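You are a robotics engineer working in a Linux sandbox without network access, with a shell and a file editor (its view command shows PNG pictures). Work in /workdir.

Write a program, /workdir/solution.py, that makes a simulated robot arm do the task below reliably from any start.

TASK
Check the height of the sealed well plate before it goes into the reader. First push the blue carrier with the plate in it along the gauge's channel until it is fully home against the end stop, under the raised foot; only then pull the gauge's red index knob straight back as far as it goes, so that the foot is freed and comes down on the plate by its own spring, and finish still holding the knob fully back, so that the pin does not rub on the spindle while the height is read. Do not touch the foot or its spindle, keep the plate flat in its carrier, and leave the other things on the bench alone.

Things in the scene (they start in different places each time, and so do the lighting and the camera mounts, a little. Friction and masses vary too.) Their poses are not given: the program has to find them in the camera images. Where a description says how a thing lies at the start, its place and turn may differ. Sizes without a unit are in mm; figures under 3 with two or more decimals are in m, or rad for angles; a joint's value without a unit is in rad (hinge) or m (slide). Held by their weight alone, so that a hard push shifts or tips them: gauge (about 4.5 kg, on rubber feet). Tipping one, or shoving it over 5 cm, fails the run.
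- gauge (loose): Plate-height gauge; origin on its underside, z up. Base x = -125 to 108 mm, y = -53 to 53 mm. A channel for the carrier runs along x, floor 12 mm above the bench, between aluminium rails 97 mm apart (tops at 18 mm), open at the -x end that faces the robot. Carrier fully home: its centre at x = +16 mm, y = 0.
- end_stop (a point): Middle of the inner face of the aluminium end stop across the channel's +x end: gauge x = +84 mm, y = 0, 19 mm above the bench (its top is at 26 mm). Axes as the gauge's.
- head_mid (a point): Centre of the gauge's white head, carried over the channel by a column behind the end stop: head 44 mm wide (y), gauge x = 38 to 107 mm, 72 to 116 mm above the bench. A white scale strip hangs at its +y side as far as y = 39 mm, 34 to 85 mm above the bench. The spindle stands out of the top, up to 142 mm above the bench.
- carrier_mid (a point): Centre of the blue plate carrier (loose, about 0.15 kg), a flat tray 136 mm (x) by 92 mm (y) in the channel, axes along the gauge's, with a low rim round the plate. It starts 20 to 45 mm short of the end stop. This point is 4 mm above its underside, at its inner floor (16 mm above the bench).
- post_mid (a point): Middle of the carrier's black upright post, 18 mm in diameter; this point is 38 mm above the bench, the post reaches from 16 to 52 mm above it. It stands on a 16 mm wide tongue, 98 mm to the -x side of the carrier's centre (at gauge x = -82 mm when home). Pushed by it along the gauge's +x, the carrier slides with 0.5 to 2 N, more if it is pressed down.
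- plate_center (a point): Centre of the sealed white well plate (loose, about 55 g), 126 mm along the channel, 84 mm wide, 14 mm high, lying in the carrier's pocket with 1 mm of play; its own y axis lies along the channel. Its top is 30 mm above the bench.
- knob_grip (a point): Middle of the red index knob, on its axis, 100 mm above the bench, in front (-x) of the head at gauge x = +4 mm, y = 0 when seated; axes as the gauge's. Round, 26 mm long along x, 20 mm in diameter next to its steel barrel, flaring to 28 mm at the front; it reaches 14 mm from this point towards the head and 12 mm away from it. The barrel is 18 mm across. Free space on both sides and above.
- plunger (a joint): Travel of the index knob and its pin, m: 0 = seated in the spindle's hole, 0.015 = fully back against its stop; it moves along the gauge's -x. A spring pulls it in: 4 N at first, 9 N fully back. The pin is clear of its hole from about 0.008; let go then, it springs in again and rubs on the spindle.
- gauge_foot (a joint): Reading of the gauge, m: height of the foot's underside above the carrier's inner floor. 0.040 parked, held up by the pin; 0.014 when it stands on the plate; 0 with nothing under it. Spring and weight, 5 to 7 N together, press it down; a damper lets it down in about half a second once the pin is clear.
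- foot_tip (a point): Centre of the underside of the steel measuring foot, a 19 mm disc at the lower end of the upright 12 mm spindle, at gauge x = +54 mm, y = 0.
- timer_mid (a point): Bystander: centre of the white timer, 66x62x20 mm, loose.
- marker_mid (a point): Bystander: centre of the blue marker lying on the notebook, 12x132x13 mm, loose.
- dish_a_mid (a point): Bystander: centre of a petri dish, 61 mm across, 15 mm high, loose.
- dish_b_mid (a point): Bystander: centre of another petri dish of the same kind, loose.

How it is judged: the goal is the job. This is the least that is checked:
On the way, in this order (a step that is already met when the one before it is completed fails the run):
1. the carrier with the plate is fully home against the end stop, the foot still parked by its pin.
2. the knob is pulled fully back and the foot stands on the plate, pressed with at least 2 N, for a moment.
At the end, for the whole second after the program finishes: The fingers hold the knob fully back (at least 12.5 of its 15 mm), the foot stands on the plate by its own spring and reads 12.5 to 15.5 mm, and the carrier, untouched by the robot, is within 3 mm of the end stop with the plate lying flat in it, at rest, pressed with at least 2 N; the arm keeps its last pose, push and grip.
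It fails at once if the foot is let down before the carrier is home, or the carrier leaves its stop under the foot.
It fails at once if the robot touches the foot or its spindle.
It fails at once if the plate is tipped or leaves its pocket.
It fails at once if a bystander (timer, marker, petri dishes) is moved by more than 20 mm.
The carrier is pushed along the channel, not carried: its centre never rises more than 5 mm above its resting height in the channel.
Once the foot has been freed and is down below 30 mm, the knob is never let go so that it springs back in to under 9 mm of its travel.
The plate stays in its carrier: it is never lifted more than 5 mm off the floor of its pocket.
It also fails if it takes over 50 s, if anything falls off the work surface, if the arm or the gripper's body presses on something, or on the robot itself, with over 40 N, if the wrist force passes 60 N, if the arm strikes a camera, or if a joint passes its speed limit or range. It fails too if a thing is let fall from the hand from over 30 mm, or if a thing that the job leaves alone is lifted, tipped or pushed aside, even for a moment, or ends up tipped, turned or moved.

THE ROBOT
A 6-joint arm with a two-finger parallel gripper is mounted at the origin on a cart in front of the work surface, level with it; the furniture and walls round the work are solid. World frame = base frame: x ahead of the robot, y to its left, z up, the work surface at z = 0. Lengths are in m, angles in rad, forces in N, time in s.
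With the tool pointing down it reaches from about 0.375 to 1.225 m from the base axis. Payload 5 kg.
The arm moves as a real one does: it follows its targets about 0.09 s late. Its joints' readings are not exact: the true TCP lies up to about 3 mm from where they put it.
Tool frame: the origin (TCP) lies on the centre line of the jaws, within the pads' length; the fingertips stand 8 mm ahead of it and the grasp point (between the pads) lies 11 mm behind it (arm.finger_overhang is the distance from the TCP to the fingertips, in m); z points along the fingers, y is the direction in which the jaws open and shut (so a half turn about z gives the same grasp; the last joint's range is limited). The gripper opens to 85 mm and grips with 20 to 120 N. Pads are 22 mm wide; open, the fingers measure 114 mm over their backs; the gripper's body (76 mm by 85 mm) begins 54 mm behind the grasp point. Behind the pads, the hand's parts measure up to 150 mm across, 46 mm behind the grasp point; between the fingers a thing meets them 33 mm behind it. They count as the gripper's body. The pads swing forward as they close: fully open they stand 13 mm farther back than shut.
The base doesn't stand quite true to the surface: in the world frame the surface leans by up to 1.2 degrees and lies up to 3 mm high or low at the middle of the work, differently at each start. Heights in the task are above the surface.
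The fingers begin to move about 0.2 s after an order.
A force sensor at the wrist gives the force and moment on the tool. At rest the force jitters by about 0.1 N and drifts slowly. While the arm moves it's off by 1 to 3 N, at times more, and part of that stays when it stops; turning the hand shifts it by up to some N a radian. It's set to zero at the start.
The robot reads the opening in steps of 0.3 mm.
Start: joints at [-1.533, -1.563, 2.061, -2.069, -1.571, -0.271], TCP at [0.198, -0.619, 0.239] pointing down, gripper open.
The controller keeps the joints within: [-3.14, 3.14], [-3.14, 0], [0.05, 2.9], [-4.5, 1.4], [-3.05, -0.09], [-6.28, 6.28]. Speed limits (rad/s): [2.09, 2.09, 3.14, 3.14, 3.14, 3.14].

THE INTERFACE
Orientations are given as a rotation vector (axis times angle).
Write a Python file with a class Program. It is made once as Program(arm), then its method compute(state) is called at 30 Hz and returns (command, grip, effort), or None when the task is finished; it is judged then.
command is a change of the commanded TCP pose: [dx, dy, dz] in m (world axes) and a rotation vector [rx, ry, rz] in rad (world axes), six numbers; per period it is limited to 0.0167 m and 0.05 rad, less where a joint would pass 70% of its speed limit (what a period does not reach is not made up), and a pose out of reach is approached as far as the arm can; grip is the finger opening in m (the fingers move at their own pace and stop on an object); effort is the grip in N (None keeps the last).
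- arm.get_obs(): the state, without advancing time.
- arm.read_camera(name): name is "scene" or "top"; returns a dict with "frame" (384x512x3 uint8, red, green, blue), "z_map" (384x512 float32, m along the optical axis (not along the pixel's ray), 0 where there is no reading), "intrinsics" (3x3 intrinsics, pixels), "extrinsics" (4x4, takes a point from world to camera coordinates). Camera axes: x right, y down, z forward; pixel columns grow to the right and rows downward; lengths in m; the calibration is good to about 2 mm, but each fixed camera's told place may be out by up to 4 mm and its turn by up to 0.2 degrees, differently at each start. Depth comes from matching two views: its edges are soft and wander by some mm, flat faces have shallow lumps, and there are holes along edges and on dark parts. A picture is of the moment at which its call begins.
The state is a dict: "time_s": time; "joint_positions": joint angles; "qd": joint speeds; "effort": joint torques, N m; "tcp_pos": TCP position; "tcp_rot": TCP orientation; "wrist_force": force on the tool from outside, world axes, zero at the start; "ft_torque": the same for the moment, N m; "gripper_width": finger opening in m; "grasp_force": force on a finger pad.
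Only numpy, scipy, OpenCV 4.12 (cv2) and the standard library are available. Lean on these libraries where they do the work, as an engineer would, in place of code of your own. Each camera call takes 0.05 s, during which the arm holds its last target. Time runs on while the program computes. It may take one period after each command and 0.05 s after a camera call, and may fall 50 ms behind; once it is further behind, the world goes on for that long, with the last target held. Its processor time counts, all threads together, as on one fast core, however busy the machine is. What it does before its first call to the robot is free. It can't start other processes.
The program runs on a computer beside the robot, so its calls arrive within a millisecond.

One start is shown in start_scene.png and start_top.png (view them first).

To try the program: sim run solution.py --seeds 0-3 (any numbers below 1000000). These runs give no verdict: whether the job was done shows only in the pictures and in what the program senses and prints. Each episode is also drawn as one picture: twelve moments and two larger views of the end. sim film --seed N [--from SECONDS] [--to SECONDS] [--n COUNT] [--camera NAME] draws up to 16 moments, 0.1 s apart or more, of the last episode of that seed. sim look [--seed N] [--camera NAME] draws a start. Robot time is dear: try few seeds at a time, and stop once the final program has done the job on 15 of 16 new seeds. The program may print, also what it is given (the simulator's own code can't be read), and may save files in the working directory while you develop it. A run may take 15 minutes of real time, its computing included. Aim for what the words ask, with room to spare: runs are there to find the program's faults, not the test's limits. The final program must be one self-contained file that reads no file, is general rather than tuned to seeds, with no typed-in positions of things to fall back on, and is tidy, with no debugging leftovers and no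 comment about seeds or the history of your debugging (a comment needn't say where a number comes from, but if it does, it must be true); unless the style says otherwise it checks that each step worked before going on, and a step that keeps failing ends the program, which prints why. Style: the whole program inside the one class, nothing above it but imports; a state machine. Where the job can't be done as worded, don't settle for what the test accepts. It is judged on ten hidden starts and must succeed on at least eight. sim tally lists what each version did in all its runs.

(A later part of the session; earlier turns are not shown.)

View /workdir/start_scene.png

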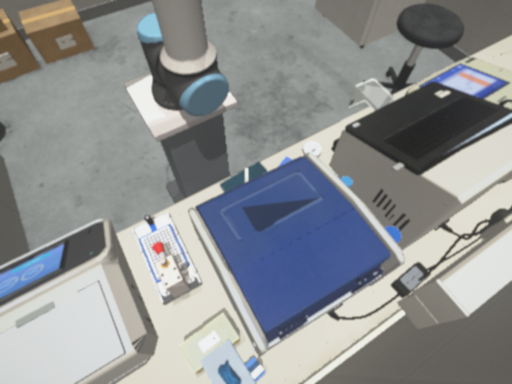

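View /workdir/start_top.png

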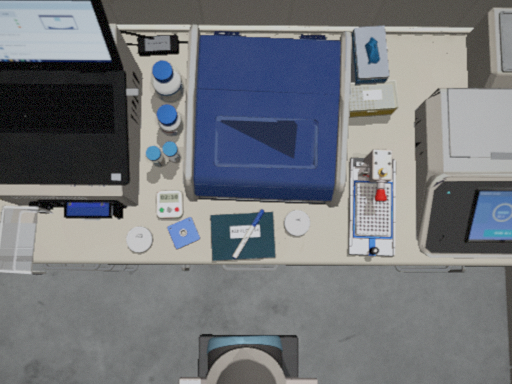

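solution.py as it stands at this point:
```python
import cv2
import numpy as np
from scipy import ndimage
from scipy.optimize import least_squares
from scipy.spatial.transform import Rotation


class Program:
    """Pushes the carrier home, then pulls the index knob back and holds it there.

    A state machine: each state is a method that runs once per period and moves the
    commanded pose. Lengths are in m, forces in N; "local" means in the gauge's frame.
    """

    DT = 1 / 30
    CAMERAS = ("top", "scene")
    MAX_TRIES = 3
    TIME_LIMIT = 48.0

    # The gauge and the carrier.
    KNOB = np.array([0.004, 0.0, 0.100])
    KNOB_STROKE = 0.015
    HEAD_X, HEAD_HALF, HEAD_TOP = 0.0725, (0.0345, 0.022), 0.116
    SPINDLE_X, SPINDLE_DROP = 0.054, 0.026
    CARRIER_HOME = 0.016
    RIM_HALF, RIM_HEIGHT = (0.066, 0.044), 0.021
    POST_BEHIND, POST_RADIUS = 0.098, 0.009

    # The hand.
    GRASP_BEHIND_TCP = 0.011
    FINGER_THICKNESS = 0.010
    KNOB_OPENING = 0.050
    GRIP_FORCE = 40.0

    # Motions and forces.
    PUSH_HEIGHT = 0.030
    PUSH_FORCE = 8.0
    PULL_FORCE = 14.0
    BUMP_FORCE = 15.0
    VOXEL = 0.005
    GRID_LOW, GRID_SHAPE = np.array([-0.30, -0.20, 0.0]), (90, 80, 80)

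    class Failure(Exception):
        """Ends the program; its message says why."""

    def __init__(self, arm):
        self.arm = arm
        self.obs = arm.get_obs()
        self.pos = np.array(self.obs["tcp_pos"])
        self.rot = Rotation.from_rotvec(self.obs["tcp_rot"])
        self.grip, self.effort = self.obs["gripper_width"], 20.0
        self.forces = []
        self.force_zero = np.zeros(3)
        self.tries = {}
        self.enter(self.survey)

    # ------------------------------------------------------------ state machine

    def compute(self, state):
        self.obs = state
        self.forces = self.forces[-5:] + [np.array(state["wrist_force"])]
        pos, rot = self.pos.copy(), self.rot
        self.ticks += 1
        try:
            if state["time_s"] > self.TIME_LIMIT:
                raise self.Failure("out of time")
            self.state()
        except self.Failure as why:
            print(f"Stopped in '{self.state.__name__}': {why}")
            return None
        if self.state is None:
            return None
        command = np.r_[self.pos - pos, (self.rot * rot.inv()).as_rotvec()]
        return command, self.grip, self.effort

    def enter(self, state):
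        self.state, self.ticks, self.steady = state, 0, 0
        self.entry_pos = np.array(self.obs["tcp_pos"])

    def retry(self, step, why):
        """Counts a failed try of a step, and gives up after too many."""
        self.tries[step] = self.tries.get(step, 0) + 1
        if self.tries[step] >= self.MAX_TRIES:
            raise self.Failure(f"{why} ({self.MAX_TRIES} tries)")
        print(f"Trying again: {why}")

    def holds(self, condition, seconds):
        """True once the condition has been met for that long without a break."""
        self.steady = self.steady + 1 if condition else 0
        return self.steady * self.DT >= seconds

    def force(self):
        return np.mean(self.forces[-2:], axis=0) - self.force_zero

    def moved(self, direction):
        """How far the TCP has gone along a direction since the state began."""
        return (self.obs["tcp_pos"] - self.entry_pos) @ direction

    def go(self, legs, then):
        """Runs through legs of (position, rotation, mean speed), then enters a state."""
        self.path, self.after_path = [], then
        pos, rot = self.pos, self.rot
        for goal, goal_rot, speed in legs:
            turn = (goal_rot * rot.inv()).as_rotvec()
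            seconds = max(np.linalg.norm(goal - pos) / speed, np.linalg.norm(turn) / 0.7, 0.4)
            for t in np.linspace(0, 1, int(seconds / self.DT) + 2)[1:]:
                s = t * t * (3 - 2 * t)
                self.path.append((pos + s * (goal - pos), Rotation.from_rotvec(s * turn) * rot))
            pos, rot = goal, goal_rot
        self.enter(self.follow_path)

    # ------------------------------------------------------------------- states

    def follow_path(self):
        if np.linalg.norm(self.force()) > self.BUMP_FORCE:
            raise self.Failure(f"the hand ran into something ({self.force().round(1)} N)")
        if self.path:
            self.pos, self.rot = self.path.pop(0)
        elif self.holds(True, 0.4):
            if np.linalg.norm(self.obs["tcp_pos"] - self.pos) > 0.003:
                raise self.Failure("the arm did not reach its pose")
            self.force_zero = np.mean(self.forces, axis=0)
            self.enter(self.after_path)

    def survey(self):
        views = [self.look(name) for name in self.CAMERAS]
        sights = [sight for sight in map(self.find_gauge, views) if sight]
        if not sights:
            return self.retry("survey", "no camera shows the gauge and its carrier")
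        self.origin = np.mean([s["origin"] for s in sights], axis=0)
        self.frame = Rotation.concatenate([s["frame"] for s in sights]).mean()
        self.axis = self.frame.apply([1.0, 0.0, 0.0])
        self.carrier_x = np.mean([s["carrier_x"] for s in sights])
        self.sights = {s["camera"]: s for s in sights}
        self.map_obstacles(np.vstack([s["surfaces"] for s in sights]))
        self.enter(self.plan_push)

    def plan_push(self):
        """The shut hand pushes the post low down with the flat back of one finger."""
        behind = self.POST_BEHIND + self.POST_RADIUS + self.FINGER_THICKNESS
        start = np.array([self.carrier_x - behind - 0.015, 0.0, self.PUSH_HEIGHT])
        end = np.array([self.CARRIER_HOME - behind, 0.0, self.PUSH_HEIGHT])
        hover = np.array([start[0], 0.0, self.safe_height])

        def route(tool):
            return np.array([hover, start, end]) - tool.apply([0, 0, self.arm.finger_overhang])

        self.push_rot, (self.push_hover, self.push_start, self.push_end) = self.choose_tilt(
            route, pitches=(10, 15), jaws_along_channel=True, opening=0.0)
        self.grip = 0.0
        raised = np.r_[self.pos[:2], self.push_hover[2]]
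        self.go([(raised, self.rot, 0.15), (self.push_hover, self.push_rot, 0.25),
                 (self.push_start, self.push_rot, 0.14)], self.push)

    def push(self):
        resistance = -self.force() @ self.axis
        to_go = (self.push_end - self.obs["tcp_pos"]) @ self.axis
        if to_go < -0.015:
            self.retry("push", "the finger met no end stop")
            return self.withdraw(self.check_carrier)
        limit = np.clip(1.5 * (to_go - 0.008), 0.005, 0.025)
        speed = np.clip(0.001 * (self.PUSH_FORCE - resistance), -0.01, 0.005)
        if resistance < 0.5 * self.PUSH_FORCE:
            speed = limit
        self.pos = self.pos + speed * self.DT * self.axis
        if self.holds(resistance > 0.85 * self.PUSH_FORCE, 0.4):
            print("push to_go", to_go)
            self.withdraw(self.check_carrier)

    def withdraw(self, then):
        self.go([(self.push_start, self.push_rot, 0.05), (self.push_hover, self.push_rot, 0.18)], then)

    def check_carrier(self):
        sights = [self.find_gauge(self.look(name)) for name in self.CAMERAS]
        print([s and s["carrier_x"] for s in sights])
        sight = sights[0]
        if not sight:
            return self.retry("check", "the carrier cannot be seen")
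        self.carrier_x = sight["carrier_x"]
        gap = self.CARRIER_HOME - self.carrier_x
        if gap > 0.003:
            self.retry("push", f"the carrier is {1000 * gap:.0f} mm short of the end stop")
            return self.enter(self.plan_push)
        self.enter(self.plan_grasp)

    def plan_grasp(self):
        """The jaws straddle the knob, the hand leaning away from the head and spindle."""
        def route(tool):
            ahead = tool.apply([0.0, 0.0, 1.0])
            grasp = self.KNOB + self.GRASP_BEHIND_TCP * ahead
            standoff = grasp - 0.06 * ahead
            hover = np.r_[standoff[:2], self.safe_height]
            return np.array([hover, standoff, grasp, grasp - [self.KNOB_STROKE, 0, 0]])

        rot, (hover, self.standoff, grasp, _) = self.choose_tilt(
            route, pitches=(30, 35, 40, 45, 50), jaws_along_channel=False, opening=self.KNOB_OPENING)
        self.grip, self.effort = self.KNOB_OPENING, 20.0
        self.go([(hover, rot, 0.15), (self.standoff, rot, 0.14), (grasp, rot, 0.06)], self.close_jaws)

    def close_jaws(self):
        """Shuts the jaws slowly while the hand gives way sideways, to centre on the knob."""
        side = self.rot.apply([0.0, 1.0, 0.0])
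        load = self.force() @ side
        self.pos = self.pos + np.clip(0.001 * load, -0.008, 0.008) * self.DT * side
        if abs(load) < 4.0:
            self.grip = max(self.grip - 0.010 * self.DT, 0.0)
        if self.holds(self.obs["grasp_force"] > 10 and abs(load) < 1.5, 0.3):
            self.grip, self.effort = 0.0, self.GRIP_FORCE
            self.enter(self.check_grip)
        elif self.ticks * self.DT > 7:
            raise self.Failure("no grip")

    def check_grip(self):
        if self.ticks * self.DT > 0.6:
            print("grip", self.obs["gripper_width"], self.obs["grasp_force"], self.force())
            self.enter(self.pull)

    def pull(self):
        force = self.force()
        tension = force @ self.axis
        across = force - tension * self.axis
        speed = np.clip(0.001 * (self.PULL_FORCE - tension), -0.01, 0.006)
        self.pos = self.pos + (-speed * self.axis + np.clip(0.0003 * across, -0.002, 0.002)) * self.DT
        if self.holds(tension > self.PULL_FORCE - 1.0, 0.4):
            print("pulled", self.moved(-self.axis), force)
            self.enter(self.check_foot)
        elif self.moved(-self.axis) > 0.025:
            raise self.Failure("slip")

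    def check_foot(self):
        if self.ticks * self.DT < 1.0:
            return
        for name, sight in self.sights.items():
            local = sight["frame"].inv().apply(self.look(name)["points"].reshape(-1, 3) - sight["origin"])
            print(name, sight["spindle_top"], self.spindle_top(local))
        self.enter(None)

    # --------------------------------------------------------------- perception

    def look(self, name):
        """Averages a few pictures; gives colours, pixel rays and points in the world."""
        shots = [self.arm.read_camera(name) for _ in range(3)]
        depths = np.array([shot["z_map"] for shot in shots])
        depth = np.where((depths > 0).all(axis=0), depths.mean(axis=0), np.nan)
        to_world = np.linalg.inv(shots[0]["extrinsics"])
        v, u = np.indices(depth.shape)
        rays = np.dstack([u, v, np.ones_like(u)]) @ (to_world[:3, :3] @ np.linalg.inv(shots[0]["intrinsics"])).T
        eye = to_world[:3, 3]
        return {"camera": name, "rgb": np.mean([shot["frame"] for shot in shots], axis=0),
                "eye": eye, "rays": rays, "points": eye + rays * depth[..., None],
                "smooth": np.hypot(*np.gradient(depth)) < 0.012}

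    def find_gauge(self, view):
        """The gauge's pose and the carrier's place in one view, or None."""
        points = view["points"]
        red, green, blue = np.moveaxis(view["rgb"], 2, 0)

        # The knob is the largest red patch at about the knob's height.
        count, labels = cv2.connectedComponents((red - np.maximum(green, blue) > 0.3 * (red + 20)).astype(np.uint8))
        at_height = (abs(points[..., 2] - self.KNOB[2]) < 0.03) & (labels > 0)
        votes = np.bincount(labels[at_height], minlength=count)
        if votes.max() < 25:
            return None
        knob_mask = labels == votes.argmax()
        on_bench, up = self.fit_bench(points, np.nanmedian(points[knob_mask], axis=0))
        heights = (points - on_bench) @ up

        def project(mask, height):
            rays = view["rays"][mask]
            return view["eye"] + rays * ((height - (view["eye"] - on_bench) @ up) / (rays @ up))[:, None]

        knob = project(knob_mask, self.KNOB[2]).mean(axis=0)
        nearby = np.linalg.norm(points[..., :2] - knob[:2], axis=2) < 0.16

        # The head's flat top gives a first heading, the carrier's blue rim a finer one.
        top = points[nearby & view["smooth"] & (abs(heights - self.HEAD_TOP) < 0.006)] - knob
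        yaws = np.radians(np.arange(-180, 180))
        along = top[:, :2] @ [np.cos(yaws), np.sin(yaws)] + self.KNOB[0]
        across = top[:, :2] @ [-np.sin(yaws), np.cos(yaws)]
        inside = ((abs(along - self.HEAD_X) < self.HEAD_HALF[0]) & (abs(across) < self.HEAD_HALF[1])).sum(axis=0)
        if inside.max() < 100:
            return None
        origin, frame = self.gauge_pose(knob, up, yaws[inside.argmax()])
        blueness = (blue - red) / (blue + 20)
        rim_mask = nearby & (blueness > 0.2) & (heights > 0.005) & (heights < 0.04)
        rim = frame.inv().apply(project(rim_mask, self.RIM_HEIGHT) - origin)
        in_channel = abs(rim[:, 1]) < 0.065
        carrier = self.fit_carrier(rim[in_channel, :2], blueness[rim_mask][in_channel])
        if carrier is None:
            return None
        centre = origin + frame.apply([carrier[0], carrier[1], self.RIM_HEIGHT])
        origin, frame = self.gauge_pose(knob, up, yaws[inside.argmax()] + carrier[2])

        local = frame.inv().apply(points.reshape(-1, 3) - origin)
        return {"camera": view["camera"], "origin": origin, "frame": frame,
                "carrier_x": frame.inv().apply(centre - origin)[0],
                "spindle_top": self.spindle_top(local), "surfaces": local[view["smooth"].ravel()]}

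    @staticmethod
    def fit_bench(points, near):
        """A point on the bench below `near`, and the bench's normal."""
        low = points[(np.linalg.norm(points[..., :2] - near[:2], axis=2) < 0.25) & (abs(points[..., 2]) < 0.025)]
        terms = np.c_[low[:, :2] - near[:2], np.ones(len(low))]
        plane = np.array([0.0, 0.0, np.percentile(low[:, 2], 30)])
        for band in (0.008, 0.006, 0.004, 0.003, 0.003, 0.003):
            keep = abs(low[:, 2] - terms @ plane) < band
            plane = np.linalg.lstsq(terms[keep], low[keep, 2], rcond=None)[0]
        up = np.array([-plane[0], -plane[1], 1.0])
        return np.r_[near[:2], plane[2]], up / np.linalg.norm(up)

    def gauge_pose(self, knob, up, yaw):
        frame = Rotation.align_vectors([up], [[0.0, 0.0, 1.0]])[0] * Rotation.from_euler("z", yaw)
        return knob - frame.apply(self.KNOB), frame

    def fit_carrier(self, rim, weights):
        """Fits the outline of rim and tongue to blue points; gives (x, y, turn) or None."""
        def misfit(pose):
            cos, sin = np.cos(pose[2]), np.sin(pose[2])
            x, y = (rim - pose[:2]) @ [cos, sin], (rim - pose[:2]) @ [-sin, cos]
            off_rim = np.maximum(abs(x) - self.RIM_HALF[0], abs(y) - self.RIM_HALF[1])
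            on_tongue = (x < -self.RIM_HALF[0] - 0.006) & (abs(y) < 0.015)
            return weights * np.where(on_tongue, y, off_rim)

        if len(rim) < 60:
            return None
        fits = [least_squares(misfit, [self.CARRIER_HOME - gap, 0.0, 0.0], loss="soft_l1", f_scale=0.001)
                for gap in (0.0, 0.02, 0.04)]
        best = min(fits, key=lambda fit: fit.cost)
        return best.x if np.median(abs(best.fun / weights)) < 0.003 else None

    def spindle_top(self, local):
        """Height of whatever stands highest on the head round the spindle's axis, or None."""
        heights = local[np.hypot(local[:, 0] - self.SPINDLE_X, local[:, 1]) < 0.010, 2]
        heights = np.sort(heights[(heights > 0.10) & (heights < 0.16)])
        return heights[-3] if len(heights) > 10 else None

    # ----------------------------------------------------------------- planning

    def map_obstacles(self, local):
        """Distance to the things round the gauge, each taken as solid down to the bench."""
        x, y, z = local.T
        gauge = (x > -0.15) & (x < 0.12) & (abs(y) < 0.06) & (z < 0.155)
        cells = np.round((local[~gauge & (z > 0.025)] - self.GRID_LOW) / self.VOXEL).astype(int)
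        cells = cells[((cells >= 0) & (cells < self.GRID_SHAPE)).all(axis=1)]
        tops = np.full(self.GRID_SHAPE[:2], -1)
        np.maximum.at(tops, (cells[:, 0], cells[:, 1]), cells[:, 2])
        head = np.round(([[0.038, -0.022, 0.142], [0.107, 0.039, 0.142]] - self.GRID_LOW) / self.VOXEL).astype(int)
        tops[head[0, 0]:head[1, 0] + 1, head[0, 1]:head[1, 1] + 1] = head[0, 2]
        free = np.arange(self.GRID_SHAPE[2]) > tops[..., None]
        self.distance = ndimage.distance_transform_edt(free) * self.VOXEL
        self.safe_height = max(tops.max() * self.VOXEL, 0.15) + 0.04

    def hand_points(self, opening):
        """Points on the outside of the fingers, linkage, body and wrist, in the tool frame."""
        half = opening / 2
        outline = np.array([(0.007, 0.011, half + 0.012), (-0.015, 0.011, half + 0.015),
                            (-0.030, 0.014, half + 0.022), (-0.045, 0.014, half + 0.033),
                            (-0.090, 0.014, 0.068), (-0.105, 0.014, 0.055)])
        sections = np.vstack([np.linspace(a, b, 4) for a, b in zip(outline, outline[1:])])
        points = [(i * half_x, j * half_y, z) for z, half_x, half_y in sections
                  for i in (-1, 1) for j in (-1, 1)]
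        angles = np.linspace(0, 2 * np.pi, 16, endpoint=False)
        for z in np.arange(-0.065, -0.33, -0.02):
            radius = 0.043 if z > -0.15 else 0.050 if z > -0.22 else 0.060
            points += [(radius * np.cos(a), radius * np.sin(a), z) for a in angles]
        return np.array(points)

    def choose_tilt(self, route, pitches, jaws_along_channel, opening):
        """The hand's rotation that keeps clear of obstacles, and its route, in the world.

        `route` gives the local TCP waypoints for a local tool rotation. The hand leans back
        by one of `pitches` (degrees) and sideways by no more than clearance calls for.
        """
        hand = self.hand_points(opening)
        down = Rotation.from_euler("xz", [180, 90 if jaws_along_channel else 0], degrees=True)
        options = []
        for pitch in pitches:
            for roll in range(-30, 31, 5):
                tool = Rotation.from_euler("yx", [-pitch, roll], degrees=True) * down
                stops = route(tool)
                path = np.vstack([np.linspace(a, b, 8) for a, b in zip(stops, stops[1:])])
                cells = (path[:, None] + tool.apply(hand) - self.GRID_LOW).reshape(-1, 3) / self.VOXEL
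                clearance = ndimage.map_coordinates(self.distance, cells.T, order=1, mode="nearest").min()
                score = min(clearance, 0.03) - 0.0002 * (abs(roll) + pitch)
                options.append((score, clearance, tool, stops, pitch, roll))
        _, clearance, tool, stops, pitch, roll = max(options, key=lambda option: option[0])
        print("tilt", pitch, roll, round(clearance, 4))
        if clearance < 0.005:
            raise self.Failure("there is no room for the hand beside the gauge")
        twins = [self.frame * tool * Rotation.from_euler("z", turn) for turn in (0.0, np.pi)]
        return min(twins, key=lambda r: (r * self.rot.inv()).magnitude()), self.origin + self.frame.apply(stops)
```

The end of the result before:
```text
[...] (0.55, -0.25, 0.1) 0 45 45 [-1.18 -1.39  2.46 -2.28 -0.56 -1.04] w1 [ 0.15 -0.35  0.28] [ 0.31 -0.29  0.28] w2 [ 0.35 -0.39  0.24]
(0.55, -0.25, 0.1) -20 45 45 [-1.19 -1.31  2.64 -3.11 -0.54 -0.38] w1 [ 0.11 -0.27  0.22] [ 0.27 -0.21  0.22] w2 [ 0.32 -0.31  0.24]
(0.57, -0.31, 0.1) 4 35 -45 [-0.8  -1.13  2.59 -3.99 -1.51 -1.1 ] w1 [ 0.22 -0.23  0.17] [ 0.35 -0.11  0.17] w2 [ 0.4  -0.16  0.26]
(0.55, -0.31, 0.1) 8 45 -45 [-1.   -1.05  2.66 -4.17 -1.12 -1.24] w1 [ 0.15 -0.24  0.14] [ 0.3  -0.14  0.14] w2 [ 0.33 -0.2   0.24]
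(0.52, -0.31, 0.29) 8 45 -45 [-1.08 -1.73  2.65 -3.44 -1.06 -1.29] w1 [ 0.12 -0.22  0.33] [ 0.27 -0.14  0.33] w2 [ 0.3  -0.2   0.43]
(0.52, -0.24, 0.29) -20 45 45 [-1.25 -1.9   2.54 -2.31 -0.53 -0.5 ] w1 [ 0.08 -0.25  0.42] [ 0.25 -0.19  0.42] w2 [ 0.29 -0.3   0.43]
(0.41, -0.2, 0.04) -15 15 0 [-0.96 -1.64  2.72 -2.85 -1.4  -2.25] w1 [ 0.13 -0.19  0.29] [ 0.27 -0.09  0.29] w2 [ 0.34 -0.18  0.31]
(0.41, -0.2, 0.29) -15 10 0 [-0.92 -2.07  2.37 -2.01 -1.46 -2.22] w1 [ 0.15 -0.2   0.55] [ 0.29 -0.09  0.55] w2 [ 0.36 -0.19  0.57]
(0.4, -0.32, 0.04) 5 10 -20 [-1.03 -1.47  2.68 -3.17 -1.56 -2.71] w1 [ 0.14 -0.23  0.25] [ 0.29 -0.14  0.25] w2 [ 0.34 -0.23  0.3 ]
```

```bash
cd /workdir; python3 - <<'E'
s=open('solution.py').read()
s=s.replace("pitches=(30, 35, 40, 45, 50)","pitches=range(20, 46, 5)").replace("range(-30, 31, 5)","range(-45, 46, 5)").replace("KNOB_OPENING = 0.050","KNOB_OPENING = 0.044")
s=s.replace("np.array([-0.30, -0.20, 0.0]), (90, 80, 80)","np.array([-0.30, -0.26, 0.0]), (90, 105, 70)")
s=s.replace("- 0.0002 * (abs(roll) + pitch)","- 0.0001 * (abs(roll) + pitch)")
s=s.replace("rot, (hover, self.standoff, grasp, _)","rot, (hover, self.standoff, self.grasp_pos, _)")
s=s.replace("""self.go([(hover, rot, 0.15), (self.standoff, rot, 0.14), (grasp, rot, 0.06)], self.close_jaws)
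""","""self.go([(hover, rot, 0.15), (self.standoff, rot, 0.12)], self.straddle)

    def straddle(self):
        ahead = self.rot.apply([0.0, 0.0, 1.0])
        to_go = (self.grasp_pos - self.pos) @ ahead
        self.pos = self.pos + min(to_go, 0.03 * self.DT) * ahead
        if np.linalg.norm(self.force()) > 8:
            raise self.Failure("bump")
        if self.holds(to_go < 1e-4, 0.4):
            self.force_zero = np.mean(self.forces, axis=0)
            self.enter(self.close_jaws)
""")
open('solution.py','w').write(s)
E
cat > dev_tail.py <<'E'

import pickle as _pk, os as _os
_Base=Program
class Program(_Base):
    def __init__(s,arm):
        s.log=[];s.shots=[];s.last=None
        class A:
            finger_overhang=arm.finger_overhang
            def get_obs(_): return arm.get_obs()
            def read_camera(_,n):
                c=arm.read_camera(n);s.shots.append((s.state.__name__,n,c));return c
        super().__init__(A())
    def compute(s,st):
        n=s.state.__name__
        if n!=s.last and n!='follow_path': print('  t=%.1f %s'%(st['time_s'],n))
        s.last=n
        r=super().compute(st)
        s.log.append((n,st,s.pos.copy(),s.force_zero.copy(),s.grip))
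        if r is None:
            tag='%d_%d'%(round(s.origin[0]*1e4),round(-s.origin[1]*1e4)) if hasattr(s,'origin') else 'none'
            print('  log',tag,'end %.1f'%st['time_s'])
            _pk.dump(dict(log=s.log,shots=s.shots,origin=getattr(s,'origin',0),frame=getattr(s,'frame',0)),open('logs/%s.pkl'%tag,'wb'))
        return r
E
mkdir -p logs; cat solution.py dev_tail.py > dev.py; sim run dev.py --seeds 0-0
```

```text
seed 0: ran (49.33 s, 0.12 s of it while the program computed)
  peaks (forces smoothed over 0.04 s; joint_speed as a share of its limit): {'wrist_N': 19.6, 'joint_speed': 0.35}
  printed:
      t=0.0 survey
      t=0.5 plan_push
    tilt 10 0 0.0449
      t=5.2 push
    push to_go -0.00030072525870082476
      t=12.3 check_carrier
    [np.float64(0.014401083270418988), np.float64(0.011330564364595173)]
      t=12.6 plan_grasp
    tilt 25 20 0.0178
      t=16.5 straddle
      t=18.9 close_jaws
      t=21.5 check_grip
    grip 0.025724999999999998 38.813703216437716 [-5.20798105  0.35740143  4.73338021]
      t=22.1 pull
    Stopped in 'pull': out of time
      log 5629_2582 end 48.0
seed 0 drawn, picture: /workdir/pics/film_7_0.png
1 run
```

View /workdir/pics/film_7_0.png

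```bash
cd /workdir; cat > tr.py <<'E'
import pickle,sys,numpy as np
np.set_printoptions(precision=1,suppress=True,linewidth=200,floatmode='fixed',sign=' ')
d=pickle.load(open(f'logs/{sys.argv[1]}.pkl','rb'));t0,t1,n=map(float,sys.argv[2:5])
F=d['frame'].inv()
for name,st,pos,fz,grip in d['log'][::int(n)]:
    if t0<=st['time_s']<=t1:
        print('%.2f %-11s'%(st['time_s'],name),'tcp',1000*F.apply(st['tcp_pos']-d['origin']),'lag',1000*F.apply(pos-st['tcp_pos']),'F',F.apply(st['wrist_force']-fz),'raw',F.apply(st['wrist_force']),'g %.1f %.1f %.1f'%(grip*1e3,st['gripper_width']*1e3,st['grasp_force']))
E
python3 tr.py 5629_2582 4.5 10.5 4; python3 tr.py 5629_2582 16.3 27 4;python3 tr.py 5629_2582 27 48 60
```

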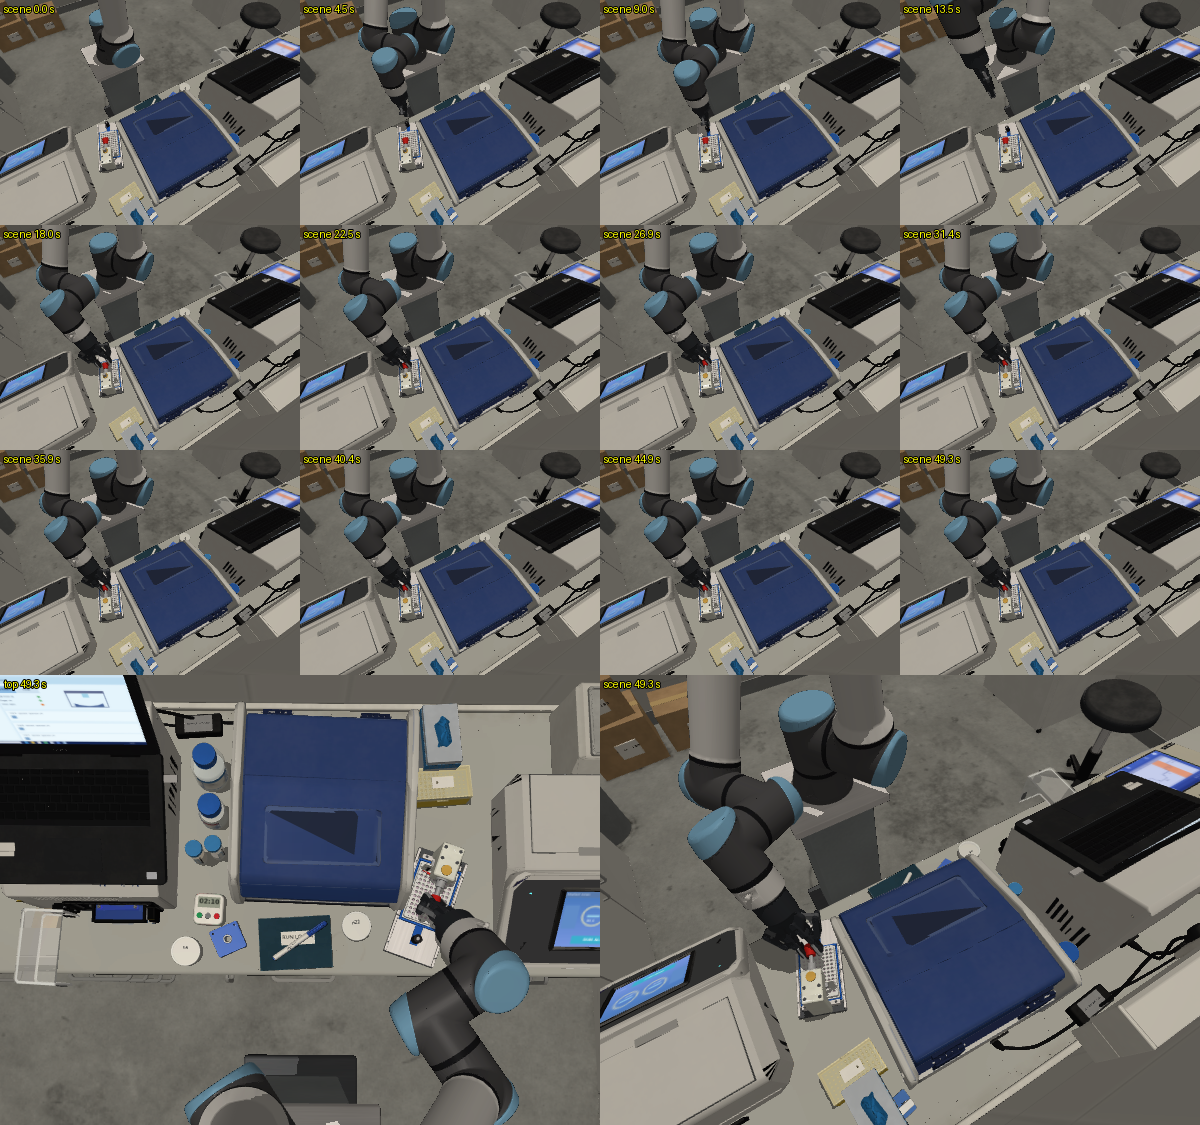

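```text
4.56 follow_path tcp [-142.8    0.0   54.3] lag [  0.1  -0.0 -10.7] F [ 0.6  0.9 -1.0] raw [ 0.6  0.9 -1.0] g 0.0 0.0 0.0
4.69 follow_path tcp [-142.8    0.0   43.0] lag [ 0.1 -0.0 -4.9] F [ 0.3 -0.7 -0.2] raw [ 0.3 -0.7 -0.2] g 0.0 0.0 0.0
4.83 follow_path tcp [-142.8    0.0   38.3] lag [ 0.1 -0.0 -0.4] F [ 0.4 -0.0 -0.7] raw [ 0.4 -0.0 -0.7] g 0.0 0.0 0.0
4.96 follow_path tcp [-142.7   -0.0   37.9] lag [ 0.0  0.0  0.0] F [ 0.4 -0.0  0.0] raw [ 0.4 -0.0  0.0] g 0.0 0.0 0.0
5.09 follow_path tcp [-142.7   -0.0   37.9] lag [-0.0  0.0 -0.0] F [ 0.4  0.0 -0.0] raw [ 0.4  0.0 -0.0] g 0.0 0.0 0.0
5.22 push        tcp [-142.5    0.0   37.9] lag [ 2.3 -0.0  0.0] F [-0.2 -0.0 -0.0] raw [ 0.2 -0.1 -0.0] g 0.0 0.0 0.0
5.36 push        tcp [-139.8   -0.0   37.9] lag [ 3.0  0.0 -0.0] F [-0.1  0.1  0.2] raw [ 0.3  0.1  0.2] g 0.0 0.0 0.0
5.49 push        tcp [-136.5   -0.0   37.9] lag [ 3.0  0.0 -0.0] F [ 0.1 -0.2  0.4] raw [ 0.5 -0.3  0.3] g 0.0 0.0 0.0
5.62 push        tcp [-133.2   -0.0   37.9] lag [ 3.0  0.0 -0.0] F [-0.3  0.1  0.1] raw [ 0.1  0.0  0.0] g 0.0 0.0 0.0
5.76 push        tcp [-129.8   -0.0   37.9] lag [ 3.0  0.0 -0.0] F [ 0.2 -0.2  0.2] raw [ 0.6 -0.3  0.1] g 0.0 0.0 0.0
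5.89 push        tcp [-126.6    0.0   37.9] lag [ 3.0 -0.0  0.0] F [-0.2 -0.3  0.4] raw [ 0.2 -0.4  0.4] g 0.0 -0.0 0.1
6.03 push        tcp [-123.2   -0.0   37.9] lag [ 2.5  0.0 -0.0] F [-0.6  0.3  0.5] raw [-0.2  0.2  0.5] g 0.0 -0.0 0.3
6.16 push        tcp [-120.6   -0.0   37.9] lag [ 2.0  0.0  0.0] F [-0.7  0.1  0.3] raw [-0.3  0.0  0.3] g 0.0 -0.0 0.3
6.29 push        tcp [-118.4    0.0   37.9] lag [ 1.6 -0.0  0.0] F [-0.6 -0.4  0.3] raw [-0.2 -0.4  0.3] g 0.0 -0.0 0.3
6.42 push        tcp [-116.6   -0.0   37.9] lag [ 1.2  0.0 -0.0] F [-0.8 -0.1  0.1] raw [-0.4 -0.2  0.0] g 0.0 -0.0 0.3
6.56 push        tcp [-115.3   -0.0   37.9] lag [ 1.0  0.0 -0.0] F [-0.8 -0.4  0.2] raw [-0.4 -0.5  0.2] g 0.0 -0.0 0.3
6.69 push        tcp [-114.2   -0.0   37.9] lag [ 0.8  0.0 -0.0] F [-0.4  0.2  0.5] raw [ 0.0  0.2  0.4] g 0.0 -0.0 0.3
6.83 push        tcp [-113.4   -0.0   37.9] lag [ 0.6  0.0  0.0] F [-0.5  0.1  0.3] raw [-0.1  0.1  0.3] g 0.0 -0.0 0.3
6.96 push        tcp [-112.8   -0.0   37.9] lag [ 0.6  0.0  0.0] F [-0.8  0.0  0.4] raw [-0.4 -0.0  0.3] g 0.0 -0.0 0.3
7.09 push        tcp [-112.1    0.0   37.9] lag [ 0.6 -0.0  0.0] F [-0.9  0.1  0.3] raw [-0.5  0.1  0.3] g 0.0 -0.0 0.3
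7.22 push        tcp [-111.4   -0.0   37.9] lag [ 0.6  0.0  0.0] F [-0.7  0.2  0.4] raw [-0.3  0.1  0.3] g 0.0 -0.0 0.3
7.36 push        tcp [-110.7   -0.0   37.9] lag [ 0.6  0.0 -0.0] F [-0.4  0.0  0.3] raw [-0.0 -0.0  0.3] g 0.0 -0.0 0.3
7.49 push        tcp [-110.1   -0.0   37.9] lag [ 0.6  0.0 -0.0] F [-0.5  0.1  0.4] raw [-0.1  0.0  0.4] g 0.0 -0.0 0.3
7.62 push        tcp [-109.4   -0.0   37.9] lag [ 0.6  0.0 -0.0] F [-0.6  0.1  0.0] raw [-0.2  0.1  0.0] g 0.0 -0.0 0.3
7.76 push        tcp [-108.7    0.0   37.9] lag [ 0.6 -0.0  0.0] F [-0.6  0.3  0.3] raw [-0.2  0.2  0.3] g 0.0 -0.0 0.3
7.89 push        tcp [-108.0   -0.0   37.9] lag [ 0.6  0.0 -0.0] F [-0.4  0.3  0.4] raw [ 0.1  0.2  0.4] g 0.0 -0.0 0.3
8.03 push        tcp [-107.4   -0.0   37.9] lag [ 0.6  0.0 -0.0] F [-0.5  0.0  0.3] raw [-0.1 -0.0  0.3] g 0.0 -0.0 0.3
8.16 push        tcp [-106.7    0.0   37.9] lag [ 0.6 -0.0 -0.0] F [-0.6  0.0  0.4] raw [-0.2 -0.0  0.4] g 0.0 -0.0 0.3
8.29 push        tcp [-106.1    0.0   37.9] lag [ 0.6 -0.0 -0.0] F [-0.5  0.1  0.4] raw [-0.1  0.1  0.3] g 0.0 -0.0 0.3
8.43 push        tcp [-105.4   -0.0   37.9] lag [ 0.6  0.0 -0.0] F [-0.6 -0.1  0.6] raw [-0.2 -0.1  0.5] g 0.0 -0.0 0.3
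8.56 push        tcp [-104.7   -0.0   37.9] lag [ 0.6  0.0 -0.0] F [-0.5  0.1  0.6] raw [-0.1  0.0  0.5] g 0.0 -0.0 0.3
8.69 push        tcp [-104.1   -0.0   37.9] lag [ 0.6  0.0 -0.0] F [-0.7 -0.0  0.5] raw [-0.3 -0.1  0.4] g 0.0 -0.0 0.3
8.82 push        tcp [-103.4   -0.0   37.9] lag [ 0.6  0.0 -0.0] F [-0.6  0.1  0.2] raw [-0.2  0.0  0.2] g 0.0 -0.0 0.3
8.96 push        tcp [-102.7   -0.0   37.9] lag [ 0.6  0.0 -0.0] F [-0.5 -0.1  0.5] raw [-0.1 -0.2  0.5] g 0.0 -0.0 0.3
9.09 push        tcp [-102.3    0.1   37.8] lag [ 0.7 -0.1  0.1] F [-5.4  0.0  3.4] raw [-5.0 -0.0  3.3] g 0.0 -0.0 2.6
9.22 push        tcp [-101.9    0.1   37.7] lag [ 0.4 -0.1  0.2] F [-10.0   0.0   7.2] raw [-9.6 -0.1  7.2] g 0.0 -0.0 5.0
9.36 push        tcp [-102.0    0.1   37.7] lag [ 0.2 -0.1  0.2] F [-9.0  0.2  6.7] raw [-8.6  0.2  6.7] g 0.0 -0.0 4.5
9.49 push        tcp [-102.1    0.0   37.7] lag [ 0.3 -0.0  0.1] F [-7.1 -0.1  5.0] raw [-6.7 -0.1  4.9] g 0.0 -0.0 3.5
9.62 follow_path tcp [-102.1    0.1   37.7] lag [-1.2 -0.1  0.2] F [-6.6  0.2  5.0] raw [-6.2  0.1  5.0] g 0.0 -0.0 3.4
9.76 follow_path tcp [-104.0   -0.0   37.9] lag [-5.6  0.0 -0.1] F [ 0.7 -0.1  0.1] raw [ 1.1 -0.1  0.1] g 0.0 -0.0 0.0
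9.89 follow_path tcp [-110.5   -0.1   37.9] lag [-8.0  0.1 -0.0] F [-0.2 -0.3 -0.1] raw [ 0.2 -0.4 -0.1] g 0.0 0.0 0.0
10.03 follow_path tcp [-119.5   -0.1   37.9] lag [-8.7  0.1 -0.0] F [-0.3  0.8 -0.9] raw [ 0.1  0.7 -1.0] g 0.0 0.0 0.0
10.16 follow_path tcp [-129.2   -0.1   37.9] lag [-7.6  0.1 -0.0] F [-0.4  0.5 -0.6] raw [-0.0  0.5 -0.6] g 0.0 0.0 0.0
10.29 follow_path tcp [-137.3    0.0   37.9] lag [-4.6 -0.0 -0.0] F [-0.1 -0.3  0.2] raw [ 0.3 -0.4  0.2] g 0.0 0.0 0.0
10.43 follow_path tcp [-142.0    0.0   37.9] lag [-0.8 -0.0  1.5] F [-0.1  0.2  0.0] raw [ 0.3  0.1  0.0] g 0.0 0.0 0.0
16.32 follow_path tcp [-16.7 -15.2 141.7] lag [ 0.0  0.0  0.0] F [-1.1 -0.4  0.1] raw [-0.6 -0.3  0.0] g 44.0 43.9 0.0
16.46 follow_path tcp [-16.7 -15.2 141.7] lag [-0.0  0.0 -0.0] F [-1.0 -0.4  0.1] raw [-0.5 -0.4  0.0] g 44.0 43.9 0.0
16.59 straddle    tcp [-16.6 -15.2 141.6] lag [ 1.1  0.9 -2.4] F [-0.3 -0.3  0.2] raw [-0.9 -0.6  0.2] g 44.0 43.9 0.0
16.73 straddle    tcp [-15.2 -14.2 138.9] lag [ 1.5  1.2 -3.1] F [-0.2  0.5 -0.3] raw [-0.8  0.2 -0.3] g 44.0 43.9 0.0
16.86 straddle    tcp [-13.6 -12.9 135.4] lag [ 1.5  1.1 -3.1] F [ 0.3 -0.1  0.1] raw [-0.2 -0.4  0.1] g 44.0 43.9 0.0
16.99 straddle    tcp [-11.8 -11.7 132.1] lag [ 1.5  1.2 -3.1] F [ 0.2 -0.2 -0.1] raw [-0.4 -0.5 -0.0] g 44.0 43.9 0.0
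17.12 straddle    tcp [-10.2 -10.4 128.6] lag [ 1.5  1.1 -3.1] F [-0.2  0.2  0.6] raw [-0.8 -0.1  0.6] g 44.0 43.9 0.0
17.26 straddle    tcp [ -8.5  -9.2 125.2] lag [ 1.5  1.1 -3.1] F [-0.0 -0.1 -0.1] raw [-0.6 -0.4 -0.1] g 44.0 43.9 0.0
17.39 straddle    tcp [ -6.8  -7.9 121.8] lag [ 1.5  1.1 -3.1] F [ 0.2 -0.1 -0.2] raw [-0.4 -0.4 -0.2] g 44.0 43.9 0.0
17.52 straddle    tcp [ -5.1  -6.7 118.4] lag [ 1.5  1.1 -3.1] F [-0.2  0.4 -0.8] raw [-0.8  0.1 -0.7] g 44.0 43.9 0.0
17.66 straddle    tcp [ -3.4  -5.4 115.0] lag [ 1.5  1.1 -3.1] F [-0.5  0.4 -0.2] raw [-1.0  0.0 -0.1] g 44.0 43.9 0.0
17.79 straddle    tcp [ -1.7  -4.2 111.6] lag [ 1.5  1.1 -3.1] F [-0.0 -0.1  0.0] raw [-0.6 -0.4  0.0] g 44.0 43.9 0.0
17.93 straddle    tcp [ -0.0  -3.0 108.2] lag [ 1.5  1.1 -3.1] F [-0.1  0.4  0.0] raw [-0.7  0.1  0.0] g 44.0 43.9 0.0
18.06 straddle    tcp [  1.7  -1.8 104.8] lag [ 1.5  1.1 -3.1] F [-0.1  0.1 -0.2] raw [-0.6 -0.2 -0.1] g 44.0 43.9 0.0
18.19 straddle    tcp [  3.3  -0.5 101.4] lag [ 1.5  1.2 -3.1] F [-0.2 -0.7 -0.4] raw [-0.8 -1.0 -0.4] g 44.0 43.9 0.0
18.32 straddle    tcp [  5.0   0.7  98.0] lag [ 1.5  1.2 -3.1] F [ 0.3  0.1  0.2] raw [-0.3 -0.2  0.3] g 44.0 43.9 0.0
18.46 straddle    tcp [  6.8   2.0  94.6] lag [ 1.5  1.1 -3.1] F [-0.1 -0.1 -0.0] raw [-0.7 -0.4 -0.0] g 44.0 43.9 0.0
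18.59 straddle    tcp [  8.3   3.1  91.3] lag [ 0.3  0.3 -0.7] F [-0.2  0.3 -0.2] raw [-0.8 -0.0 -0.2] g 44.0 43.9 0.0
18.73 straddle    tcp [  8.6   3.4  90.6] lag [ 0.0 -0.0  0.0] F [-0.2  0.1 -0.2] raw [-0.7 -0.2 -0.2] g 44.0 43.9 0.0
18.86 straddle    tcp [  8.6   3.4  90.6] lag [ 0.0 -0.0  0.0] F [-0.1  0.2 -0.2] raw [-0.6 -0.1 -0.1] g 44.0 43.9 0.0
18.99 close_jaws  tcp [  8.7   3.4  90.7] lag [-0.0  0.0 -0.0] F [-0.0 -0.1 -0.0] raw [-0.7 -0.3 -0.2] g 43.0 43.9 0.0
19.12 close_jaws  tcp [  8.7   3.4  90.6] lag [-0.0  0.0 -0.0] F [ 0.1 -0.2  0.0] raw [-0.5 -0.4 -0.1] g 41.7 43.9 0.0
19.26 close_jaws  tcp [  8.7   3.3  90.6] lag [-0.0  0.0 -0.0] F [-0.0 -0.0 -0.1] raw [-0.7 -0.2 -0.2] g 40.3 42.5 0.0
19.39 close_jaws  tcp [  8.7   3.3  90.7] lag [-0.0  0.0 -0.0] F [-0.0  0.1  0.1] raw [-0.7 -0.1 -0.1] g 39.0 41.5 0.0
19.52 close_jaws  tcp [  8.7   3.4  90.7] lag [-0.0  0.0 -0.1] F [ 0.2 -0.1 -0.0] raw [-0.4 -0.3 -0.2] g 37.7 40.1 0.0
19.66 close_jaws  tcp [  8.7   3.3  90.6] lag [-0.0  0.0 -0.0] F [-0.1  0.1 -0.0] raw [-0.8 -0.1 -0.2] g 36.3 38.8 0.0
19.79 close_jaws  tcp [  8.7   3.3  90.7] lag [-0.1  0.0 -0.1] F [-0.1  0.0  0.0] raw [-0.8 -0.2 -0.1] g 35.0 37.4 0.0
19.93 close_jaws  tcp [  8.7   3.4  90.6] lag [-0.0 -0.0 -0.0] F [ 0.1 -0.0 -0.0] raw [-0.6 -0.2 -0.2] g 33.7 36.0 0.0
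20.06 close_jaws  tcp [  8.7   3.3  90.6] lag [-0.0  0.0  0.0] F [ 0.2 -0.1  0.1] raw [-0.5 -0.3 -0.1] g 32.3 34.6 0.0
20.19 close_jaws  tcp [  8.7   3.3  90.6] lag [-0.0  0.0 -0.0] F [-0.1 -0.8  0.0] raw [-0.7 -1.0 -0.2] g 31.0 33.3 0.4
20.32 close_jaws  tcp [  8.7   3.0  90.6] lag [-0.0 -0.0 -0.1] F [-1.3 -4.3 -0.7] raw [-2.0 -4.5 -0.9] g 29.7 32.2 2.1
20.46 close_jaws  tcp [  8.7   2.6  90.4] lag [-0.0 -0.2 -0.2] F [-2.3 -6.0 -0.5] raw [-3.0 -6.2 -0.6] g 29.7 30.9 2.8
20.59 close_jaws  tcp [  8.7   1.9  90.2] lag [-0.0 -0.2 -0.2] F [-2.1 -4.5  0.6] raw [-2.8 -4.7  0.4] g 29.7 29.8 2.0
20.73 close_jaws  tcp [  8.7   1.5  90.0] lag [-0.0 -0.1 -0.1] F [-0.3 -0.7  0.1] raw [-0.9 -0.9 -0.1] g 28.3 29.8 0.3
20.86 close_jaws  tcp [  8.7   1.4  90.0] lag [-0.0  0.0 -0.1] F [ 0.3 -0.6  0.2] raw [-0.4 -0.8 -0.0] g 27.0 29.5 0.3
20.99 close_jaws  tcp [  8.7   1.1  89.9] lag [-0.0 -0.0 -0.1] F [-0.9 -3.9 -0.6] raw [-1.6 -4.1 -0.8] g 25.7 28.1 1.9
21.12 close_jaws  tcp [  8.7   0.8  89.8] lag [-0.0 -0.2 -0.1] F [-2.6 -3.0  1.4] raw [-3.2 -3.2  1.3] g 25.0 26.8 10.8
21.26 close_jaws  tcp [  8.7   0.6  89.7] lag [-0.0  0.0 -0.1] F [-3.8 -0.2  4.3] raw [-4.4 -0.4  4.1] g 23.7 26.4 19.3
21.39 close_jaws  tcp [  8.7   0.6  89.7] lag [-0.0  0.2 -0.0] F [-3.8 -0.5  4.1] raw [-4.4 -0.7  3.9] g 22.3 26.4 19.3
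21.52 check_grip  tcp [  8.6   0.7  89.7] lag [ 0.0  0.1 -0.0] F [-5.3 -1.2  4.9] raw [-6.0 -1.4  4.8] g 0.0 25.7 38.8
21.66 check_grip  tcp [  8.7   0.7  89.8] lag [-0.0  0.1 -0.1] F [-5.1 -1.5  4.6] raw [-5.7 -1.7  4.4] g 0.0 25.7 38.8
21.79 check_grip  tcp [  8.7   0.7  89.8] lag [-0.0  0.1 -0.1] F [-5.0 -1.4  4.6] raw [-5.7 -1.6  4.4] g 0.0 25.7 38.8
21.93 check_grip  tcp [  8.6   0.7  89.7] lag [ 0.0  0.1 -0.1] F [-5.1 -1.4  4.6] raw [-5.8 -1.6  4.5] g 0.0 25.7 38.8
22.06 check_grip  tcp [  8.7   0.7  89.8] lag [-0.0  0.1 -0.1] F [-5.0 -1.4  4.7] raw [-5.7 -1.6  4.5] g 0.0 25.7 38.8
22.19 pull        tcp [  8.6   0.6  89.8] lag [-0.6  0.1  0.0] F [-3.5 -1.2  4.0] raw [-4.2 -1.4  3.8] g 0.0 25.7 38.9
22.32 pull        tcp [  8.3   0.5  90.1] lag [-1.0  0.2 -0.3] F [ 7.5 -0.3 -3.0] raw [ 6.9 -0.5 -3.2] g 0.0 25.7 39.5
22.46 pull        tcp [  7.6   0.5  90.1] lag [-1.1  0.2 -0.4] F [ 7.5  0.3 -3.0] raw [ 6.9  0.1 -3.2] g 0.0 25.7 39.7
22.59 pull        tcp [  6.8   0.5  90.0] lag [-1.1  0.2 -0.4] F [ 7.0 -0.5 -1.4] raw [ 6.3 -0.7 -1.5] g 0.0 25.7 39.8
22.73 pull        tcp [  6.0   0.5  90.0] lag [-1.2  0.2 -0.4] F [ 7.0 -0.5 -1.1] raw [ 6.4 -0.7 -1.3] g 0.0 25.7 39.8
22.86 pull        tcp [  5.2   0.5  90.0] lag [-1.2  0.2 -0.4] F [ 7.2  0.1 -0.8] raw [ 6.6 -0.1 -1.0] g 0.0 25.7 39.8
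22.99 pull        tcp [  4.5   0.4  90.0] lag [-1.2  0.3 -0.5] F [ 6.7  0.4 -0.3] raw [ 6.0  0.2 -0.5] g 0.0 25.7 39.8
23.12 pull        tcp [  3.7   0.5  90.0] lag [-1.2  0.2 -0.5] F [ 6.8 -0.5 -0.0] raw [ 6.1 -0.7 -0.2] g 0.0 25.7 39.8
23.26 pull        tcp [  2.8   0.5  89.9] lag [-1.2  0.2 -0.4] F [ 5.4 -0.5  0.4] raw [ 4.7 -0.7  0.2] g 0.0 25.7 39.9
23.39 pull        tcp [  1.8   0.5  89.8] lag [-1.0  0.2 -0.2] F [-1.7 -0.9  3.8] raw [-2.3 -1.1  3.7] g 0.0 25.7 40.4
23.52 pull        tcp [  1.1   0.5  89.9] lag [-1.0  0.2 -0.2] F [ 3.3 -0.5  1.1] raw [ 2.6 -0.7  0.9] g 0.0 25.7 40.0
23.66 pull        tcp [  0.4   0.5  90.0] lag [-1.1  0.2 -0.4] F [ 6.7 -0.3 -1.6] raw [ 6.0 -0.5 -1.8] g 0.0 25.7 39.8
23.79 pull        tcp [-0.4  0.4 90.0] lag [-1.2  0.2 -0.4] F [ 7.1  0.1 -1.2] raw [ 6.4 -0.1 -1.4] g 0.0 25.7 39.8
23.93 pull        tcp [-1.2  0.4 90.0] lag [-1.2  0.2 -0.4] F [ 7.5 -0.0 -1.2] raw [ 6.8 -0.2 -1.3] g 0.0 25.7 39.8
24.06 pull        tcp [-1.9  0.4 90.0] lag [-1.2  0.2 -0.5] F [ 7.5  0.2 -1.2] raw [ 6.9 -0.0 -1.3] g 0.0 25.7 39.8
24.19 pull        tcp [-2.7  0.5 89.9] lag [-1.2  0.2 -0.5] F [ 7.8  0.2 -0.7] raw [ 7.2 -0.0 -0.9] g 0.0 25.7 39.8
24.32 pull        tcp [-3.5  0.4 89.9] lag [-1.2  0.3 -0.5] F [ 8.2  0.1 -0.2] raw [ 7.5 -0.1 -0.4] g 0.0 25.7 39.8
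24.46 pull        tcp [-4.2  0.4 90.0] lag [-1.2  0.2 -0.5] F [ 8.3 -0.1 -0.5] raw [ 7.6 -0.3 -0.7] g 0.0 25.7 39.8
24.59 pull        tcp [-5.0  0.4 89.9] lag [-1.2  0.2 -0.5] F [ 8.6  0.3 -0.1] raw [ 8.0  0.1 -0.3] g 0.0 25.7 39.8
24.73 pull        tcp [-5.7  0.4 89.9] lag [-1.2  0.3 -0.5] F [ 8.2  0.1 -0.6] raw [ 7.6 -0.1 -0.7] g 0.0 25.7 39.8
24.86 pull        tcp [-6.4  0.4 89.9] lag [-1.3  0.3 -0.5] F [ 9.2  0.3 -0.6] raw [ 8.5  0.1 -0.8] g 0.0 25.7 39.8
24.99 pull        tcp [-7.0  0.4 90.1] lag [-1.0  0.3 -0.7] F [17.3  0.8 -4.4] raw [16.7  0.6 -4.6] g 0.0 25.7 39.9
25.12 pull        tcp [-6.9  0.4 90.0] lag [-0.5  0.3 -0.9] F [15.7  1.2 -3.6] raw [15.1  1.0 -3.7] g 0.0 25.7 40.3
25.26 pull        tcp [-6.7  0.5 89.8] lag [-1.1  0.3 -0.7] F [ 9.1  0.7  1.9] raw [ 8.4  0.5  1.8] g 0.0 25.7 40.8
25.39 pull        tcp [-6.9  0.4 89.9] lag [-1.2  0.4 -0.8] F [16.2  0.7 -1.9] raw [15.6  0.5 -2.1] g 0.0 25.7 40.3
25.52 pull        tcp [-6.9  0.4 90.0] lag [-0.6  0.4 -1.0] F [17.4  0.9 -3.4] raw [16.7  0.7 -3.6] g 0.0 25.7 40.3
25.66 pull        tcp [-6.7  0.5 89.8] lag [-1.1  0.4 -0.8] F [ 9.0  0.4  2.8] raw [ 8.4  0.2  2.6] g 0.0 25.7 40.9
25.79 pull        tcp [-6.9  0.4 89.9] lag [-1.3  0.5 -0.8] F [15.4  0.2 -0.7] raw [14.8  0.0 -0.8] g 0.0 25.7 40.4
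25.93 pull        tcp [-7.0  0.4 90.0] lag [-0.6  0.5 -1.1] F [18.5  0.5 -3.4] raw [17.9  0.3 -3.6] g 0.0 25.7 40.2
26.06 pull        tcp [-6.7  0.5 89.7] lag [-1.0  0.4 -0.8] F [ 9.0 -0.2  3.4] raw [ 8.3 -0.4  3.2] g 0.0 25.7 40.9
26.19 pull        tcp [-6.9  0.4 89.8] lag [-1.3  0.5 -0.8] F [14.1 -0.1  0.1] raw [13.5 -0.3 -0.1] g 0.0 25.7 40.5
26.32 pull        tcp [-7.0  0.4 90.1] lag [-0.7  0.5 -1.1] F [18.8  0.4 -3.6] raw [18.1  0.2 -3.8] g 0.0 25.7 40.2
26.46 pull        tcp [-6.8  0.5 89.8] lag [-0.9  0.4 -0.8] F [ 8.9 -0.2  2.9] raw [ 8.2 -0.4  2.7] g 0.0 25.7 40.9
26.59 pull        tcp [-6.9  0.4 89.8] lag [-1.4  0.5 -0.8] F [13.2 -0.4  1.0] raw [12.5 -0.6  0.9] g 0.0 25.7 40.6
26.73 pull        tcp [-7.0  0.4 90.0] lag [-0.7  0.5 -1.1] F [19.5  0.3 -3.8] raw [18.8  0.1 -4.0] g 0.0 25.7 40.2
26.86 pull        tcp [-6.7  0.5 89.8] lag [-0.9  0.4 -0.9] F [ 9.0 -0.3  2.5] raw [ 8.3 -0.5  2.3] g 0.0 25.7 40.9
26.99 pull        tcp [-6.9  0.5 89.8] lag [-1.4  0.4 -0.7] F [12.5 -0.4  1.4] raw [11.8 -0.6  1.2] g 0.0 25.7 40.7
28.73 pull        tcp [-7.0  0.4 90.0] lag [-1.0  0.5 -1.0] F [19.1  0.3 -2.7] raw [18.5  0.1 -2.9] g 0.0 25.7 40.2
30.73 pull        tcp [-6.9  0.4 89.8] lag [-1.3  0.5 -0.8] F [15.6 -0.2 -0.5] raw [15.0 -0.4 -0.6] g 0.0 25.7 40.5
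32.73 pull        tcp [-6.8  0.4 89.8] lag [-1.4  0.5 -0.7] F [11.5 -0.4  2.5] raw [10.9 -0.6  2.4] g 0.0 25.7 40.8
34.73 pull        tcp [-6.7  0.5 89.7] lag [-1.3  0.4 -0.7] F [ 9.2 -0.0  3.3] raw [ 8.5 -0.2  3.2] g 0.0 25.7 40.9
36.73 pull        tcp [-6.7  0.6 89.7] lag [-1.1  0.4 -0.8] F [ 9.0 -0.2  3.2] raw [ 8.3 -0.4  3.0] g 0.0 25.7 40.9
38.73 pull        tcp [-6.8  0.5 89.9] lag [-0.7  0.4 -0.9] F [ 12.3   0.3   0.3] raw [ 11.6   0.1   0.2] g 0.0 25.7 40.6
40.73 pull        tcp [-6.9  0.5 90.0] lag [-0.6  0.5 -1.1] F [16.8  0.3 -2.3] raw [16.1  0.1 -2.5] g 0.0 25.7 40.3
42.73 pull        tcp [-7.0  0.4 90.0] lag [-0.8  0.6 -1.1] F [19.9  0.4 -3.8] raw [19.3  0.2 -3.9] g 0.0 25.7 40.2
44.73 pull        tcp [-7.0  0.4 90.0] lag [-1.1  0.5 -1.0] F [18.8  0.1 -2.8] raw [18.2 -0.1 -3.0] g 0.0 25.7 40.2
46.73 pull        tcp [-6.9  0.5 89.9] lag [-1.3  0.5 -0.8] F [15.6 -0.0 -0.6] raw [15.0 -0.2 -0.8] g 0.0 25.7 40.5
```

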